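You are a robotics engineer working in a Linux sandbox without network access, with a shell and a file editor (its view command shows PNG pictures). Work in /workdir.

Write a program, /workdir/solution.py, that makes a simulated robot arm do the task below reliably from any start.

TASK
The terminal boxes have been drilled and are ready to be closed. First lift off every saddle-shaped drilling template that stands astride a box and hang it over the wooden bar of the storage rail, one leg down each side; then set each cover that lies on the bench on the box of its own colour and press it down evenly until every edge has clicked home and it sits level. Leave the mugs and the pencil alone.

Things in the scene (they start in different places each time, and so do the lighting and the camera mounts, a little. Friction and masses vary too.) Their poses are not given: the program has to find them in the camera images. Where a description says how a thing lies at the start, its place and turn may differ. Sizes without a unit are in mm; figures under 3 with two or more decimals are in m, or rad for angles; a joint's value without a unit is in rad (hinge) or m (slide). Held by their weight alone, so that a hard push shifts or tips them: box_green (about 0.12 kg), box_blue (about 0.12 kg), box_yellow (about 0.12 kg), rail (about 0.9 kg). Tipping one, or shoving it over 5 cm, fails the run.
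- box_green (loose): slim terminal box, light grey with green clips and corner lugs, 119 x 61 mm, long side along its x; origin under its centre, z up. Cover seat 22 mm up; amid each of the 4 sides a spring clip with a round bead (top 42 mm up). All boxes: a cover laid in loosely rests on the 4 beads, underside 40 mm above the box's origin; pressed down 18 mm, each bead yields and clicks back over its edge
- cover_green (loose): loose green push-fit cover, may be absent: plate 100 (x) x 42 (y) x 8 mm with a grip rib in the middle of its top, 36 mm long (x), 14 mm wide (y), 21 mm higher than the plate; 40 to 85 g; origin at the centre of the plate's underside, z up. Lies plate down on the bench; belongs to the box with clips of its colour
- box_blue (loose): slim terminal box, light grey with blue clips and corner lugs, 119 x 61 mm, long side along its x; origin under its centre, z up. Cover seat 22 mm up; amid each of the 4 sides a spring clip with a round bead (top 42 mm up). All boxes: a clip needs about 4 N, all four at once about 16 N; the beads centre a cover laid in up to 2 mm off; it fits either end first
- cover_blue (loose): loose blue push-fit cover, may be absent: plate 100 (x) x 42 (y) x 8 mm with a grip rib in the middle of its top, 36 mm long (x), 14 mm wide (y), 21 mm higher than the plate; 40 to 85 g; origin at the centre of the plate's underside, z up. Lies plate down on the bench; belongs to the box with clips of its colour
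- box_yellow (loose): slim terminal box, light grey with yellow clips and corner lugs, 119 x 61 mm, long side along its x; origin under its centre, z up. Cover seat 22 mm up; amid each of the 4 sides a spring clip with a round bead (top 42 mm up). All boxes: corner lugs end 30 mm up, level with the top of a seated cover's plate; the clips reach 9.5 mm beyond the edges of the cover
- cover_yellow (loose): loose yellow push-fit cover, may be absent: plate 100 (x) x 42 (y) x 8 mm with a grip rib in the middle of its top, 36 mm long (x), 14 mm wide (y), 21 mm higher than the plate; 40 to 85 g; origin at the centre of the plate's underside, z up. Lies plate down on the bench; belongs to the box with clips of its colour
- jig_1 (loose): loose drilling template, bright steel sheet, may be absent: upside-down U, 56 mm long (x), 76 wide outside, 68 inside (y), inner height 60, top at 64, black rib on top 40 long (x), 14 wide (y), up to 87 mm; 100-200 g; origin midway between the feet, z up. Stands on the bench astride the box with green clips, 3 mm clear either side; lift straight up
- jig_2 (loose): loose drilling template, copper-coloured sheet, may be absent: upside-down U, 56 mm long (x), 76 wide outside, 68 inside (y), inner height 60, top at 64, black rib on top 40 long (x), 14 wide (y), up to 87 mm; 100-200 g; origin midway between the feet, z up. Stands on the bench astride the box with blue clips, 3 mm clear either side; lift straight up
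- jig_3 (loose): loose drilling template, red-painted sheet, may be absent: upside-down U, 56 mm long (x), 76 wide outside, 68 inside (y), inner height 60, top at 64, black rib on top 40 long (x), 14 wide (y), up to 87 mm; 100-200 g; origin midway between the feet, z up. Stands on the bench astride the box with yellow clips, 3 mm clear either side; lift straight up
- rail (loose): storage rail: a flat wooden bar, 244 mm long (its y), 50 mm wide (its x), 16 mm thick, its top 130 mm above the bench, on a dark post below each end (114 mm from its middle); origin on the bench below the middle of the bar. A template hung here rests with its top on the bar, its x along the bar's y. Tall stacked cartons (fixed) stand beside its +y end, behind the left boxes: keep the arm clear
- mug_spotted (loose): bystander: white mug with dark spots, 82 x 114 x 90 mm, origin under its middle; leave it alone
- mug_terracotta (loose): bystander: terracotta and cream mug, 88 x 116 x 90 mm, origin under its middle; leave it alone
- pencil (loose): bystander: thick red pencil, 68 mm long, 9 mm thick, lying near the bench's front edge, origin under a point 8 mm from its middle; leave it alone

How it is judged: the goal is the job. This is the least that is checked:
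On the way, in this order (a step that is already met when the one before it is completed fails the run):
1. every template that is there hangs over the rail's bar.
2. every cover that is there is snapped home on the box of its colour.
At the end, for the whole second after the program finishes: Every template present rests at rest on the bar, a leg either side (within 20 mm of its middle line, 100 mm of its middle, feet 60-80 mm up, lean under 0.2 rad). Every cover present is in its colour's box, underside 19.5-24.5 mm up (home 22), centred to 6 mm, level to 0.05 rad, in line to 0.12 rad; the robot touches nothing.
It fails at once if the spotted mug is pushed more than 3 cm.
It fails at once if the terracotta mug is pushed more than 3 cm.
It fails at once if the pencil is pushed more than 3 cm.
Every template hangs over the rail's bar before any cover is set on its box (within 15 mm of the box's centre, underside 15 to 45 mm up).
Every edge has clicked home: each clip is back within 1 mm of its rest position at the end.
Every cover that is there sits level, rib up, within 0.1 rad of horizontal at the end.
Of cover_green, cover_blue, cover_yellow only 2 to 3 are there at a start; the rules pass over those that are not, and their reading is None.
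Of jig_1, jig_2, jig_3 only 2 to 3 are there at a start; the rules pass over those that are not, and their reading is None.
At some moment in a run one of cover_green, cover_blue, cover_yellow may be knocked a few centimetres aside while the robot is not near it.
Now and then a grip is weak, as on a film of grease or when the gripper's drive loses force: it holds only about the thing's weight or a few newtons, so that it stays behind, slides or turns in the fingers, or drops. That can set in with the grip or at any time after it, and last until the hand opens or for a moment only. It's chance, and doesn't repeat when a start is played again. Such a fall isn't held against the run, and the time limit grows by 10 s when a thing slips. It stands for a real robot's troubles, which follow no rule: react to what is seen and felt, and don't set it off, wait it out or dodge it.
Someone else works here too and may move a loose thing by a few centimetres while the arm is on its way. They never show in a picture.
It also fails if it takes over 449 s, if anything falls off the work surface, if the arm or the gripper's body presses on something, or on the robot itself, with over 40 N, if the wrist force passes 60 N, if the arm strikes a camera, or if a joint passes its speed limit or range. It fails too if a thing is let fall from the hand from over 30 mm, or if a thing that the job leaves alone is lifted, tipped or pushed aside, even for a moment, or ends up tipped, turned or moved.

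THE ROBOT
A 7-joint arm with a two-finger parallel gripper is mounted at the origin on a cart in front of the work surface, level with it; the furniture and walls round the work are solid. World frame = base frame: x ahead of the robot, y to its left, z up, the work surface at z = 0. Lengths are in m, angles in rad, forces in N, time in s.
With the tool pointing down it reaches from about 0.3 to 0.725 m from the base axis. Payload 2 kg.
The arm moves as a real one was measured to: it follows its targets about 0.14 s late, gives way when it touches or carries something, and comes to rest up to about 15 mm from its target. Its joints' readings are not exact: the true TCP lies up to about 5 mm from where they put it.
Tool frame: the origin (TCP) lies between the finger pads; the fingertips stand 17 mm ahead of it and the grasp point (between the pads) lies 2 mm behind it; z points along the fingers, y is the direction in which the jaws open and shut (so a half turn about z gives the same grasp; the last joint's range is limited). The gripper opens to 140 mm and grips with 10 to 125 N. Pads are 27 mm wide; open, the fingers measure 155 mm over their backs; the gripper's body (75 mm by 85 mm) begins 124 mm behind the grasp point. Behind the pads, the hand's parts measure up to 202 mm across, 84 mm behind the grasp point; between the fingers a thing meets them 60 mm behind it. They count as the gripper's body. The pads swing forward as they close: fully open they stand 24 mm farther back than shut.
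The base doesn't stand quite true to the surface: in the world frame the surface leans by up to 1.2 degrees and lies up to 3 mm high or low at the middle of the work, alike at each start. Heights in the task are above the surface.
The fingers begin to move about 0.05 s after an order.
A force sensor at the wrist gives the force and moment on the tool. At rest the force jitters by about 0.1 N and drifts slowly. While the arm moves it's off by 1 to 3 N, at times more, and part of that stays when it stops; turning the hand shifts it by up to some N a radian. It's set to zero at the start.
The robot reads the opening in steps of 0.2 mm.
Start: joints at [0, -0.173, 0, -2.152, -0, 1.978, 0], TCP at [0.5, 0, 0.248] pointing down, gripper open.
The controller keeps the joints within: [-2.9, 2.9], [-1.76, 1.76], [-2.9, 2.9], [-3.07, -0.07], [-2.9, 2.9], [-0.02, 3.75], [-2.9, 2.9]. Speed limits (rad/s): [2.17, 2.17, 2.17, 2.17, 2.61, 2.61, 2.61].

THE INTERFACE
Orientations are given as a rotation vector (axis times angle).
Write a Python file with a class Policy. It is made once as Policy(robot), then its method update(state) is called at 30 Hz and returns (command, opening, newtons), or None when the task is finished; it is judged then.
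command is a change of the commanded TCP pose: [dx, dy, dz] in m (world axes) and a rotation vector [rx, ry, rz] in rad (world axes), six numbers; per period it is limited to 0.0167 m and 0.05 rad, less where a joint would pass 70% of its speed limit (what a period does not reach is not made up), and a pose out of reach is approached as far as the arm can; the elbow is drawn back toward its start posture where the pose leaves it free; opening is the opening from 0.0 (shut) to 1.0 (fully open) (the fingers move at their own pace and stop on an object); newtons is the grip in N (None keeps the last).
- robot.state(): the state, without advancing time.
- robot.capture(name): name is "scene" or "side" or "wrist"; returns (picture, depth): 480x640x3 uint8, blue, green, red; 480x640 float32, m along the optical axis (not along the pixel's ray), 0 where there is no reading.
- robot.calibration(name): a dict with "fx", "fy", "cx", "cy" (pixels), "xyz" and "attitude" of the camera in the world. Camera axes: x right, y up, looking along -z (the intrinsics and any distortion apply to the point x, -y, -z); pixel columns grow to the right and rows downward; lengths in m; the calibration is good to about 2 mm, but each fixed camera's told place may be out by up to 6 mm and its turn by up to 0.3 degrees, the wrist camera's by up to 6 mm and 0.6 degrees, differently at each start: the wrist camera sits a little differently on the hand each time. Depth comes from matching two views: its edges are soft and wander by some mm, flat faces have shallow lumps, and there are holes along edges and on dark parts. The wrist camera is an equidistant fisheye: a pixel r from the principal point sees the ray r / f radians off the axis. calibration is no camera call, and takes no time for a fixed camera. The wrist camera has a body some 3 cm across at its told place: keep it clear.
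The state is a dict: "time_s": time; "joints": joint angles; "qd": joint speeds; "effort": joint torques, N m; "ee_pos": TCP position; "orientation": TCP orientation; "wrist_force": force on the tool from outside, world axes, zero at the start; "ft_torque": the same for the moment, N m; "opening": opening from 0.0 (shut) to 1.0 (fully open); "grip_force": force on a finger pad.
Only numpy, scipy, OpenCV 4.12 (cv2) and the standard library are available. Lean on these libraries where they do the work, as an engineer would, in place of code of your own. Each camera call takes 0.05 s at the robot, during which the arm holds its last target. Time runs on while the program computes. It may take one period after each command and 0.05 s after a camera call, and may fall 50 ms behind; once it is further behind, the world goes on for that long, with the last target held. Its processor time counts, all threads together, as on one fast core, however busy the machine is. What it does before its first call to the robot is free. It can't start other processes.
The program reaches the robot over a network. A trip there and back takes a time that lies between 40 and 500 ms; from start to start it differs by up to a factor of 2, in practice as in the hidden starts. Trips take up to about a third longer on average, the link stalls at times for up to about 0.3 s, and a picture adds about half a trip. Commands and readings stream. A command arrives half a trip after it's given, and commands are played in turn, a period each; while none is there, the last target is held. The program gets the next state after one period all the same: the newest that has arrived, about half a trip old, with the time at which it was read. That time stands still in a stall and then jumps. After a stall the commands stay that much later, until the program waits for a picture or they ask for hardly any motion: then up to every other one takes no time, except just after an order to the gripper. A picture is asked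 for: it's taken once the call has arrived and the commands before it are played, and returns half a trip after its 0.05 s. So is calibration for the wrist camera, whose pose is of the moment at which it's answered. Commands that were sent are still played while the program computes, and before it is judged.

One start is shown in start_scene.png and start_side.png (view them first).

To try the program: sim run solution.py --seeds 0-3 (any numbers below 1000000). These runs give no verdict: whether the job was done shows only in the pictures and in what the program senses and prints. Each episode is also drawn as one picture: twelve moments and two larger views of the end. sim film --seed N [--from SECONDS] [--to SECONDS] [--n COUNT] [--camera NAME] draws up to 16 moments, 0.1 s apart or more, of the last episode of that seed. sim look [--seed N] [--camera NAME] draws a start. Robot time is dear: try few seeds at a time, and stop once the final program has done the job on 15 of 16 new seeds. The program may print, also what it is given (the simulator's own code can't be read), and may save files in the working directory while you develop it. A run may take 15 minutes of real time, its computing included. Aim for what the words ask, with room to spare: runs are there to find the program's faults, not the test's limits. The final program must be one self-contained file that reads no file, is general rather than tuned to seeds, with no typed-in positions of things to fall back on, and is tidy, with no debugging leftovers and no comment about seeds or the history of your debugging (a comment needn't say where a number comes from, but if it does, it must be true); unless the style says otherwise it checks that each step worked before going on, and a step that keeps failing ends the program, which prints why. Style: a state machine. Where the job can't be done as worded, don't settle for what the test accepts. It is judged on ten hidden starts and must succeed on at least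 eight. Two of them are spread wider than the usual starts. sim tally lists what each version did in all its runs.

View /workdir/start_scene.png

View /workdir/start_side.png

```bash
cd /workdir; ls -la; sim --help; sim run --help; sim look --help; sim film --help; nproc; python3 -V
```

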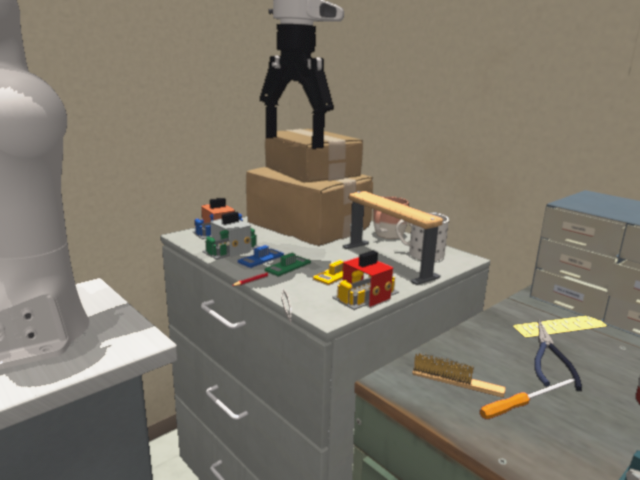

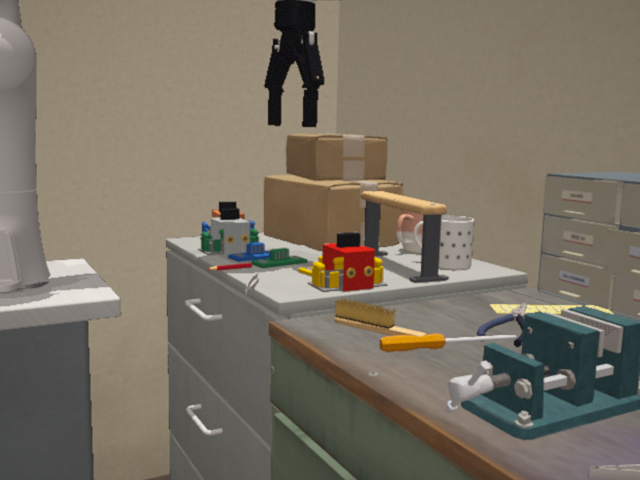

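```text
total 688
drwxr-xr-x  3 agent agent   4096 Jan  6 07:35 .
drwxr-xr-x 23 root  root    4096 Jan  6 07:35 ..
drwxr-xr-x  2 agent agent   4096 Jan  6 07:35 pics
-rw-r--r--  1 agent agent 301032 Jan  1  1970 start_scene.png
-rw-r--r--  1 agent agent 388311 Jan  1  1970 start_side.png
usage: sim [-h] {run,look,film,tally} ...

positional arguments:
  {run,look,film,tally}

options:
  -h, --help            show this help message and exit
usage: sim run [-h] [--seeds SEEDS] [--film] program

positional arguments:
  program

options:
  -h, --help     show this help message and exit
  --seeds SEEDS
  --film
usage: sim look [-h] [--seed SEED] [--camera CAMERA]

options:
  -h, --help       show this help message and exit
  --seed SEED
  --camera CAMERA
usage: sim film [-h] [--seed SEED] [--from START] [--to STOP] [--n N]
                [--camera CAMERA]

options:
  -h, --help       show this help message and exit
  --seed SEED
  --from START
  --to STOP
  --n N
  --camera CAMERA
4
Python 3.13.15
```

```bash
cd /workdir; sim look --seed 1 --camera wrist; sim look --seed 2 ; sim look --seed 3; ls pics; sim tally; python3 -c "import matplotlib; print(matplotlib.__version__)"; pip list 2>/dev/null
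```

```text
picture: /workdir/pics/look_1.png
picture: /workdir/pics/look_2.png
picture: /workdir/pics/look_3.png
look_1.png
look_2.png
look_3.png
no runs yet
Traceback (most recent call last):
  File "<string>", line 1, in <module>
    import matplotlib; print(matplotlib.__version__)
    ^^^^^^^^^^^^^^^^^
ModuleNotFoundError: No module named 'matplotlib'
```

View /workdir/pics/look_1.png

View /workdir/pics/look_2.png

View /workdir/pics/look_3.png

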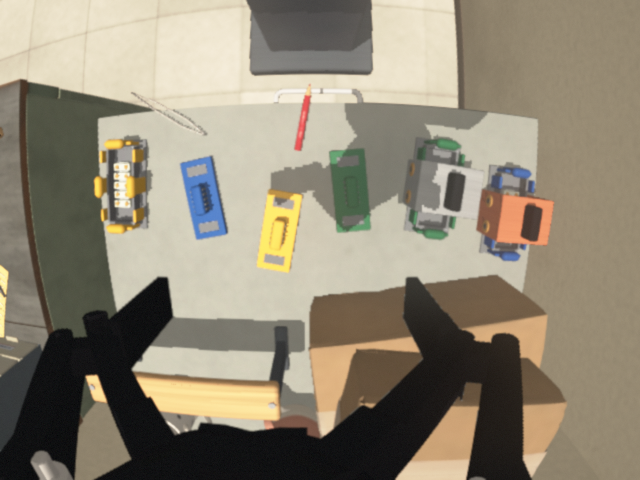

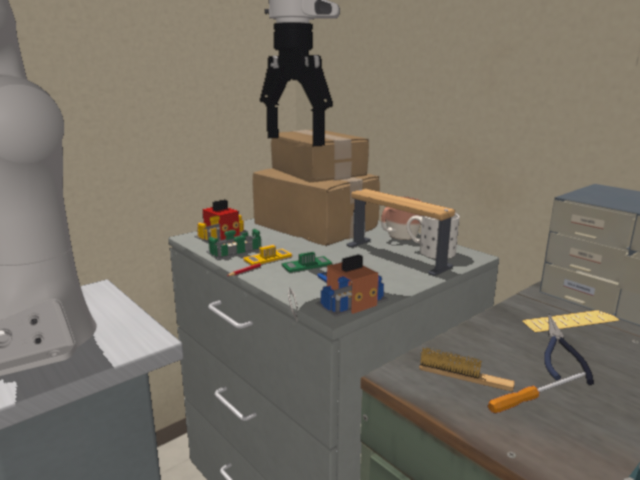

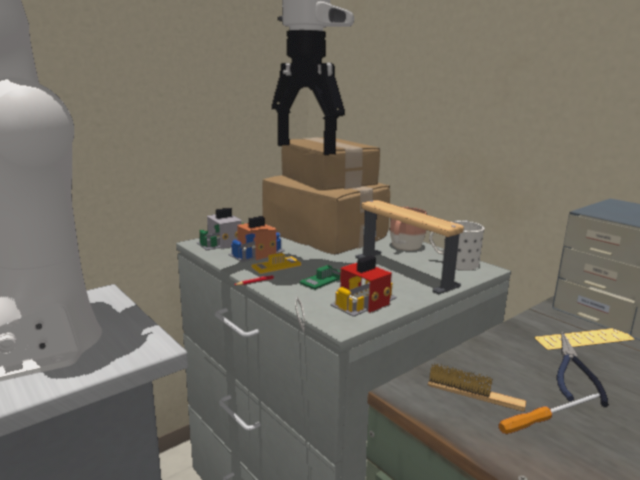

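```bash
cd /workdir; mkdir -p data; cat > probe.py <<'E'
import numpy as np, pickle, time, os
class Policy:
    def __init__(s, robot):
        s.r=robot; s.g=s.run(); s.d={}; s.log=[]
    def snap(s,k,cams=('wrist',)):
        for c in cams:
            t=s.r.state()['time_s']
            im,d=s.r.capture(c); t1=s.r.state()['time_s']; cal=s.r.calibration(c)
            s.d[k,c]=(im,d,cal,s.r.state()); print(k,c,t,t1,s.r.state()['time_s'],cal)
    def run(s):
        print(s.st)
        s.snap(0,('wrist','scene','side'))
        for i in range(3): yield np.zeros(6),1.0,None
        pickle.dump((s.d,s.log),open('data/p_%d.pkl'%(time.time()*10%1e7),'wb'))
    def update(s,st):
        s.st=st; s.log.append(st)
        return next(s.g,None)
E
sim run probe.py --seeds 0-7; ls data
```

```text
seed 0: ran (3.27 s)
  peaks (forces smoothed over 0.04 s; joint_speed as a share of its limit): {'wrist_N': 0.03, 'joint_speed': 0.0}
  printed:
    {'time_s': 0.0, 'joints': array([-2.25875890e-05, -1.72273096e-01,  4.33423315e-05, -2.15104470e+00,
           -2.89396692e-07,  1.97826629e+00,  4.25094910e-05]), 'qd': array([-0.00279416, -0.00109384, -0.00268374, -0.0002089 ,  0.00139463,
            0.00440945,  0.00021144]), 'effort': array([-1.82560956e-01, -2.54856507e+01, -3.29149087e-01,  2.39316789e+01,
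            6.28402550e-01,  2.58338878e+00,  1.53143205e-03]), 'ee_pos': array([5.00156257e-01, 9.34906150e-06, 2.47930651e-01]), 'orientation': array([ 3.14158484e+00, -3.50026624e-05, -7.93743784e-04]), 'wrist_force': array([0., 0., 0.]), 'ft_torque': array([-0.00164917, -0.00106674, -0.00248061]), 'grip_force': 0.0, 'opening': 0.999692857142857}
    0 wrist 0.0 0.3417 0.6167 {'fx': 371.64829954431775, 'fy': 371.64829954431775, 'cx': 315.36916215441136, 'cy': 242.39398201471602, 'xyz': array([0.4190502 , 0.01452973, 0.45475867]), 'attitude': array([-0.18980279, -0.18838997,  1.56229101])}
    0 scene 0.6167 1.0917 1.0917 {'fx': 509.04436446127954, 'fy': 509.04436446127954, 'cx': 320.7992338788964, 'cy': 237.14729576816248, 'xyz': array([-0.13725163, -0.810928  ,  0.38921627]), 'attitude': array([ 1.21003142, -0.41931219, -0.64754745])}
    0 side 1.0917 1.5833 1.5833 {'fx': 659.5571565714348, 'fy': 659.5571565714348, 'cx': 314.1316544287849, 'cy': 237.95323247161494, 'xyz': array([-0.06999171, -1.11437667,  0.2354609 ]), 'attitude': array([ 1.39180519, -0.34636985, -0.45479478])}
seed 1: ran (3.04 s)
  peaks (forces smoothed over 0.04 s; joint_speed as a share of its limit): {'wrist_N': 0.03, 'joint_speed': 0.0}
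  printed:
    {'time_s': 0.0, 'joints': array([ 4.71155393e-06, -1.72248078e-01,  5.27125111e-06, -2.15107187e+00,
            7.42227569e-06,  1.97833850e+00, -1.14492586e-05]), 'qd': array([-2.39082072e-03, -6.94974506e-05,  2.57864979e-03,  2.17725729e-03,
            1.74086076e-03,  2.31578864e-03,  1.00166279e-03]), 'effort': array([-1.78614772e-01, -2.54562874e+01, -3.15033051e-01,  2.39666327e+01,
            6.54559056e-01,  2.59466636e+00,  1.07168084e-03]), 'ee_pos': array([5.00167084e-01, 6.89338504e-06, 2.47911626e-01]), 'orientation': array([-3.14158665e+00, -2.89188359e-05,  7.62303276e-04]), 'wrist_force': array([0., 0., 0.]), 'ft_torque': array([ 0.00244789, -0.00560067,  0.00165701]), 'grip_force': 0.0, 'opening': 0.999692857142857}
    0 wrist 0.0 0.3 0.55 {'fx': 371.64829954431775, 'fy': 371.64829954431775, 'cx': 315.36916215441136, 'cy': 242.39398201471602, 'xyz': array([0.41905014, 0.01452915, 0.45475662]), 'attitude': array([-0.18980264, -0.18838982,  1.56229102])}
    0 scene 0.55 0.9667 0.9667 {'fx': 509.04436446127954, 'fy': 509.04436446127954, 'cx': 320.7992338788964, 'cy': 237.14729576816248, 'xyz': array([-0.12106345, -0.79255846,  0.39188722]), 'attitude': array([ 1.19840609, -0.44019639, -0.62959084])}
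    0 side 0.9667 1.3833 1.3833 {'fx': 659.5571565714348, 'fy': 659.5571565714348, 'cx': 314.1316544287849, 'cy': 237.95323247161494, 'xyz': array([-0.05226127, -1.10951776,  0.25857876]), 'attitude': array([ 1.35762708, -0.34187766, -0.44281936])}
seed 2: ran (3.08 s)
  peaks (forces smoothed over 0.04 s; joint_speed as a share of its limit): {'wrist_N': 0.03, 'joint_speed': 0.0}
  printed:
    {'time_s': 0.0, 'joints': array([ 4.14561514e-05, -1.72247143e-01,  2.28289552e-05, -2.15104725e+00,
           -2.22785368e-05,  1.97836040e+00,  6.74398654e-06]), 'qd': array([ 0.00168349,  0.00103101,  0.00125356, -0.00221974,  0.00140036,
            0.00090841,  0.00014905]), 'effort': array([ -0.18309068, -25.4832396 ,  -0.35891891,  23.93135861,
             0.63644696,   2.58538163,  -0.03022968]), 'ee_pos': array([5.00184427e-01, 2.56008607e-05, 2.47924733e-01]), 'orientation': array([ 3.14156820e+00,  1.03730767e-04, -6.90678514e-04]), 'wrist_force': array([0., 0., 0.]), 'ft_torque': array([ 0.00061649,  0.00321629, -0.00175171]), 'grip_force': 0.0, 'opening': 0.999692857142857}
    0 wrist 0.0 0.3 0.5583 {'fx': 371.64829954431775, 'fy': 371.64829954431775, 'cx': 315.36916215441136, 'cy': 242.39398201471602, 'xyz': array([0.41904733, 0.01452287, 0.45475166]), 'attitude': array([-0.1898027 , -0.18838976,  1.56229131])}
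    0 scene 0.5583 0.9833 0.9833 {'fx': 509.04436446127954, 'fy': 509.04436446127954, 'cx': 320.7992338788964, 'cy': 237.14729576816248, 'xyz': array([-0.14186154, -0.81127728,  0.39783623]), 'attitude': array([ 1.19040634, -0.4412072 , -0.622824  ])}
    0 side 0.9833 1.425 1.425 {'fx': 659.5571565714348, 'fy': 659.5571565714348, 'cx': 314.1316544287849, 'cy': 237.95323247161494, 'xyz': array([-0.04721382, -1.11454209,  0.25360458]), 'attitude': array([ 1.39310268, -0.33835784, -0.43854928])}
seed 3: ran (2.87 s)
  peaks (forces smoothed over 0.04 s; joint_speed as a share of its limit): {'wrist_N': 0.03, 'joint_speed': 0.0}
  printed:
    {'time_s': 0.0, 'joints': array([ 1.49792416e-05, -1.72252055e-01, -4.43726613e-06, -2.15105035e+00,
            4.41640256e-05,  1.97832411e+00,  1.53521830e-05]), 'qd': array([ 2.43726507e-04,  1.57538100e-03, -9.43730517e-04, -1.57753879e-03,
            6.40495394e-05, -1.45613951e-03, -2.10650329e-04]), 'effort': array([-1.53279221e-01, -2.54707004e+01, -3.43588625e-01,  2.39045424e+01,
            6.35683562e-01,  2.60242486e+00,  7.19993905e-03]), 'ee_pos': array([5.00171456e-01, 1.73673061e-05, 2.47922535e-01]), 'orientation': array([-3.14155127e+00,  3.49622920e-05,  7.44830715e-04]), 'wrist_force': array([0., 0., 0.]), 'ft_torque': array([-0.00162918, -0.00226485, -0.00346335]), 'grip_force': 0.0, 'opening': 0.999692857142857}
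    0 wrist 0.0 0.2583 0.4833 {'fx': 371.64829954431775, 'fy': 371.64829954431775, 'cx': 315.36916215441136, 'cy': 242.39398201471602, 'xyz': array([0.41904907, 0.01452739, 0.45475777]), 'attitude': array([-0.18980276, -0.18838981,  1.56229127])}
    0 scene 0.4833 0.8667 0.8667 {'fx': 509.04436446127954, 'fy': 509.04436446127954, 'cx': 320.7992338788964, 'cy': 237.14729576816248, 'xyz': array([-0.13228127, -0.79962559,  0.40210588]), 'attitude': array([ 1.19297811, -0.44672916, -0.58809007])}
    0 side 0.8667 1.25 1.25 {'fx': 659.5571565714348, 'fy': 659.5571565714348, 'cx': 314.1316544287849, 'cy': 237.95323247161494, 'xyz': array([-0.07028191, -1.11698027,  0.25043453]), 'attitude': array([ 1.35934869, -0.37630917, -0.41131703])}
seed 4: ran (3.5 s)
  peaks (forces smoothed over 0.04 s; joint_speed as a share of its limit): {'wrist_N': 0.03, 'joint_speed': 0.0}
  printed:
    {'time_s': 0.0, 'joints': array([ 1.11450162e-05, -1.72246928e-01,  1.51201429e-05, -2.15102846e+00,
            1.31168649e-05,  1.97832225e+00, -4.38885010e-05]), 'qd': array([-0.0008334 , -0.00117637, -0.00166569,  0.00044161,  0.00112192,
           -0.0003304 , -0.0002178 ]), 'effort': array([ -0.17255313, -25.50700351,  -0.35431895,  23.93674351,
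             0.62232581,   2.62403789,  -0.03734295]), 'ee_pos': array([5.00179385e-01, 1.63680594e-05, 2.47930161e-01]), 'orientation': array([-3.14158312e+00, -1.01673925e-04,  7.21429878e-04]), 'wrist_force': array([0., 0., 0.]), 'ft_torque': array([ 0.00643289, -0.00462037,  0.00690819]), 'grip_force': 0.0, 'opening': 0.999692857142857}
    0 wrist 0.0 0.3667 0.7083 {'fx': 371.64829954431775, 'fy': 371.64829954431775, 'cx': 315.36916215441136, 'cy': 242.39398201471602, 'xyz': array([0.41905113, 0.01453137, 0.45475682]), 'attitude': array([-0.18980265, -0.18838976,  1.56229141])}
    0 scene 0.7083 1.2333 1.2333 {'fx': 509.04436446127954, 'fy': 509.04436446127954, 'cx': 320.7992338788964, 'cy': 237.14729576816248, 'xyz': array([-0.12571971, -0.78888171,  0.41359381]), 'attitude': array([ 1.16890006, -0.43660806, -0.63029996])}
    0 side 1.2333 1.775 1.775 {'fx': 659.5571565714348, 'fy': 659.5571565714348, 'cx': 314.1316544287849, 'cy': 237.95323247161494, 'xyz': array([-0.0632403 , -1.10825081,  0.25921834]), 'attitude': array([ 1.37018249, -0.38042139, -0.42642259])}
seed 5: ran (2.77 s)
  peaks (forces smoothed over 0.04 s; joint_speed as a share of its limit): {'wrist_N': 0.03, 'joint_speed': 0.0}
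  printed:
    {'time_s': 0.0, 'joints': array([ 1.70358296e-05, -1.72275875e-01,  8.02177599e-06, -2.15109198e+00,
            1.83027716e-05,  1.97828795e+00, -5.21568025e-05]), 'qd': array([-0.0013888 , -0.00239651,  0.00043935, -0.0002519 ,  0.00127985,
           -0.00325666, -0.001817  ]), 'effort': array([-1.60305749e-01, -2.55141354e+01, -3.27406967e-01,  2.38910267e+01,
            6.17027119e-01,  2.57808929e+00,  1.35141741e-02]), 'ee_pos': array([5.00144316e-01, 1.73280289e-05, 2.47911578e-01]), 'orientation': array([-3.14157711e+00, -1.09699687e-04,  8.29617259e-04]), 'wrist_force': array([0., 0., 0.]), 'ft_torque': array([-0.00054365,  0.00145519,  0.00233268]), 'grip_force': 0.0, 'opening': 0.999692857142857}
    0 wrist 0.0 0.25 0.4583 {'fx': 371.64829954431775, 'fy': 371.64829954431775, 'cx': 315.36916215441136, 'cy': 242.39398201471602, 'xyz': array([0.41904727, 0.01452296, 0.45475316]), 'attitude': array([-0.18980284, -0.18838983,  1.56229157])}
    0 scene 0.4583 0.8167 0.8167 {'fx': 509.04436446127954, 'fy': 509.04436446127954, 'cx': 320.7992338788964, 'cy': 237.14729576816248, 'xyz': array([-0.13034041, -0.78327581,  0.39059753]), 'attitude': array([ 1.21826558, -0.44704492, -0.64368405])}
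    0 side 0.8167 1.1583 1.1583 {'fx': 659.5571565714348, 'fy': 659.5571565714348, 'cx': 314.1316544287849, 'cy': 237.95323247161494, 'xyz': array([-0.04139616, -1.11963049,  0.24433103]), 'attitude': array([ 1.38920757, -0.32165778, -0.4251691 ])}
seed 6: ran (3.01 s)
  peaks (forces smoothed over 0.04 s; joint_speed as a share of its limit): {'wrist_N': 0.03, 'joint_speed': 0.0}
  printed:
    {'time_s': 0.0, 'joints': array([-2.50399577e-05, -1.72280359e-01,  7.03574695e-06, -2.15106206e+00,
           -3.13508840e-05,  1.97835569e+00, -4.92364925e-06]), 'qd': array([ 1.45914397e-04, -1.39229651e-03, -1.27959888e-03,  6.45634898e-04,
            6.25442000e-04, -4.98913797e-04,  4.34080045e-05]), 'effort': array([-1.47651580e-01, -2.54578090e+01, -3.27895958e-01,  2.39369464e+01,
            6.04052200e-01,  2.60043289e+00, -1.94292425e-02]), 'ee_pos': array([ 5.00179598e-01, -1.76761528e-05,  2.47933924e-01]), 'orientation': array([ 3.14156260e+00, -1.18169674e-06, -6.69175841e-04]), 'wrist_force': array([0., 0., 0.]), 'ft_torque': array([0.00283011, 0.00102991, 0.00131262]), 'grip_force': 0.0, 'opening': 0.999692857142857}
    0 wrist 0.0 0.2917 0.5333 {'fx': 371.64829954431775, 'fy': 371.64829954431775, 'cx': 315.36916215441136, 'cy': 242.39398201471602, 'xyz': array([0.41904993, 0.01452914, 0.45475753]), 'attitude': array([-0.18980268, -0.18838989,  1.5622914 ])}
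    0 scene 0.5333 0.9417 0.9417 {'fx': 509.04436446127954, 'fy': 509.04436446127954, 'cx': 320.7992338788964, 'cy': 237.14729576816248, 'xyz': array([-0.11936308, -0.7832007 ,  0.41461093]), 'attitude': array([ 1.19745029, -0.42725464, -0.64308218])}
    0 side 0.9417 1.3583 1.3583 {'fx': 659.5571565714348, 'fy': 659.5571565714348, 'cx': 314.1316544287849, 'cy': 237.95323247161494, 'xyz': array([-0.06698909, -1.11957581,  0.25963233]), 'attitude': array([ 1.36864153, -0.35354217, -0.42357337])}
seed 7: ran (3.41 s)
  peaks (forces smoothed over 0.04 s; joint_speed as a share of its limit): {'wrist_N': 0.03, 'joint_speed': 0.0}
  printed:
    {'time_s': 0.0, 'joints': array([-1.50366211e-05, -1.72245997e-01,  1.21912719e-06, -2.15110246e+00,
            1.33369323e-05,  1.97829679e+00, -6.35859798e-06]), 'qd': array([ 8.89408330e-05,  2.90601751e-04,  1.86410797e-03, -1.78966662e-03,
            1.08046240e-03,  1.30120629e-03, -1.25070036e-03]), 'effort': array([-1.22310260e-01, -2.55036003e+01, -3.76731752e-01,  2.39641191e+01,
            6.20166847e-01,  2.55182018e+00,  3.68957665e-03]), 'ee_pos': array([ 5.00140422e-01, -3.31449753e-06,  2.47892453e-01]), 'orientation': array([-3.14158049e+00,  2.00527979e-05,  8.79130642e-04]), 'wrist_force': array([0., 0., 0.]), 'ft_torque': array([-0.00345464,  0.00231352,  0.00626748]), 'grip_force': 0.0, 'opening': 0.999692857142857}
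    0 wrist 0.0 0.3583 0.6667 {'fx': 371.64829954431775, 'fy': 371.64829954431775, 'cx': 315.36916215441136, 'cy': 242.39398201471602, 'xyz': array([0.41905113, 0.01453149, 0.45475777]), 'attitude': array([-0.18980285, -0.18838998,  1.56229112])}
    0 scene 0.6667 1.1917 1.1917 {'fx': 509.04436446127954, 'fy': 509.04436446127954, 'cx': 320.7992338788964, 'cy': 237.14729576816248, 'xyz': array([-0.15120109, -0.80424251,  0.38629738]), 'attitude': array([ 1.22233126, -0.45551485, -0.65384054])}
    0 side 1.1917 1.6917 1.6917 {'fx': 659.5571565714348, 'fy': 659.5571565714348, 'cx': 314.1316544287849, 'cy': 237.95323247161494, 'xyz': array([-0.06822912, -1.13335921,  0.22959798]), 'attitude': array([ 1.39217808, -0.36992027, -0.40545782])}
seed 0 drawn, picture: /workdir/pics/film_8_0.png
seed 1 drawn, picture: /workdir/pics/film_8_1.png
seed 2 drawn, picture: /workdir/pics/film_8_2.png
seed 3 drawn, picture: /workdir/pics/film_8_3.png
seed 4 drawn, picture: /workdir/pics/film_8_4.png
seed 5 drawn, picture: /workdir/pics/film_8_5.png
seed 6 drawn, picture: /workdir/pics/film_8_6.png
seed 7 drawn, picture: /workdir/pics/film_8_7.png
8 run
p_2209963.pkl
p_2209977.pkl
p_2210047.pkl
p_2210051.pkl
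p_2210055.pkl
p_2210073.pkl
```

```bash
cd /workdir; cat > viz.py <<'E'
import numpy as np, cv2, pickle, glob, sys
from scipy.spatial.transform import Rotation as R
def rays(cal,fish):
    u,v=np.meshgrid(np.arange(640.),np.arange(480.))
    x=(u-cal['cx'])/cal['fx']; y=(v-cal['cy'])/cal['fy']
    if fish:
        th=np.hypot(x,y); k=np.tan(np.minimum(th,1.5))/np.maximum(th,1e-9); x=x*k;y=y*k
    return np.stack([x,-y,-np.ones_like(x)],-1)
def cloud(d,cal,fish=True):
    return (rays(cal,fish)*d[...,None])@R.from_rotvec(cal['attitude']).as_matrix().T+cal['xyz']
def top(im,P,ok,res=0.001):
    p=P[ok];c=im[ok];o=np.argsort(p[:,2]);p=p[o];c=c[o]
    i=((0.85-p[:,0])/res).astype(int);j=((0.45-p[:,1])/res).astype(int)
    H,W=int(.6/res),int(.9/res);m=(i>=0)&(i<H)&(j>=0)&(j<W)&(p[:,2]>-.03)&(p[:,2]<.3)
    o=np.zeros((H,W,3),np.uint8);o[i[m],j[m]]=c[m];return o
E
cat > v1.py <<'E'
from viz import *
fs=sorted(glob.glob('data/p_*'))
T=[]
for f in fs:
    D,_=pickle.load(open(f,'rb'))
    im,d,cal,st=D[0,'wrist'];P=cloud(d,cal)
    T.append(top(im,P,d>0,0.0015))
    if f==fs[0]:
        z=cv2.applyColorMap(np.clip((P[...,2]+.01)/.1*255,0,255).astype(np.uint8),cv2.COLORMAP_TURBO);z[d==0]=0
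        cv2.imwrite('pics/a.png',cv2.resize(np.vstack([im[60:330],z[60:330]]),None,fx=2,fy=2,interpolation=cv2.INTER_NEAREST))
        Rt=R.from_rotvec(st['orientation']);print(Rt.inv().apply(cal['xyz']-st['ee_pos']),(Rt.inv()*R.from_rotvec(cal['attitude'])).as_matrix(),(Rt.inv()*R.from_rotvec(cal['attitude'])).as_rotvec())
cv2.imwrite('pics/b.png',np.vstack([np.hstack(T[i:i+2]) for i in (0,2,4)]))
E
python3 v1.py
```

View /workdir/pics/a.png

View /workdir/pics/b.png

```text
[-0.08121442 -0.014523   -0.20681284] [[ 2.83014371e-04 -9.71003536e-01 -2.39064956e-01]
 [-9.99999578e-01 -6.58570716e-05 -9.16348451e-04]
 [ 8.74033468e-04  2.39065115e-01 -9.71003145e-01]] [ 2.09299396 -2.09262353 -0.25288845]
```

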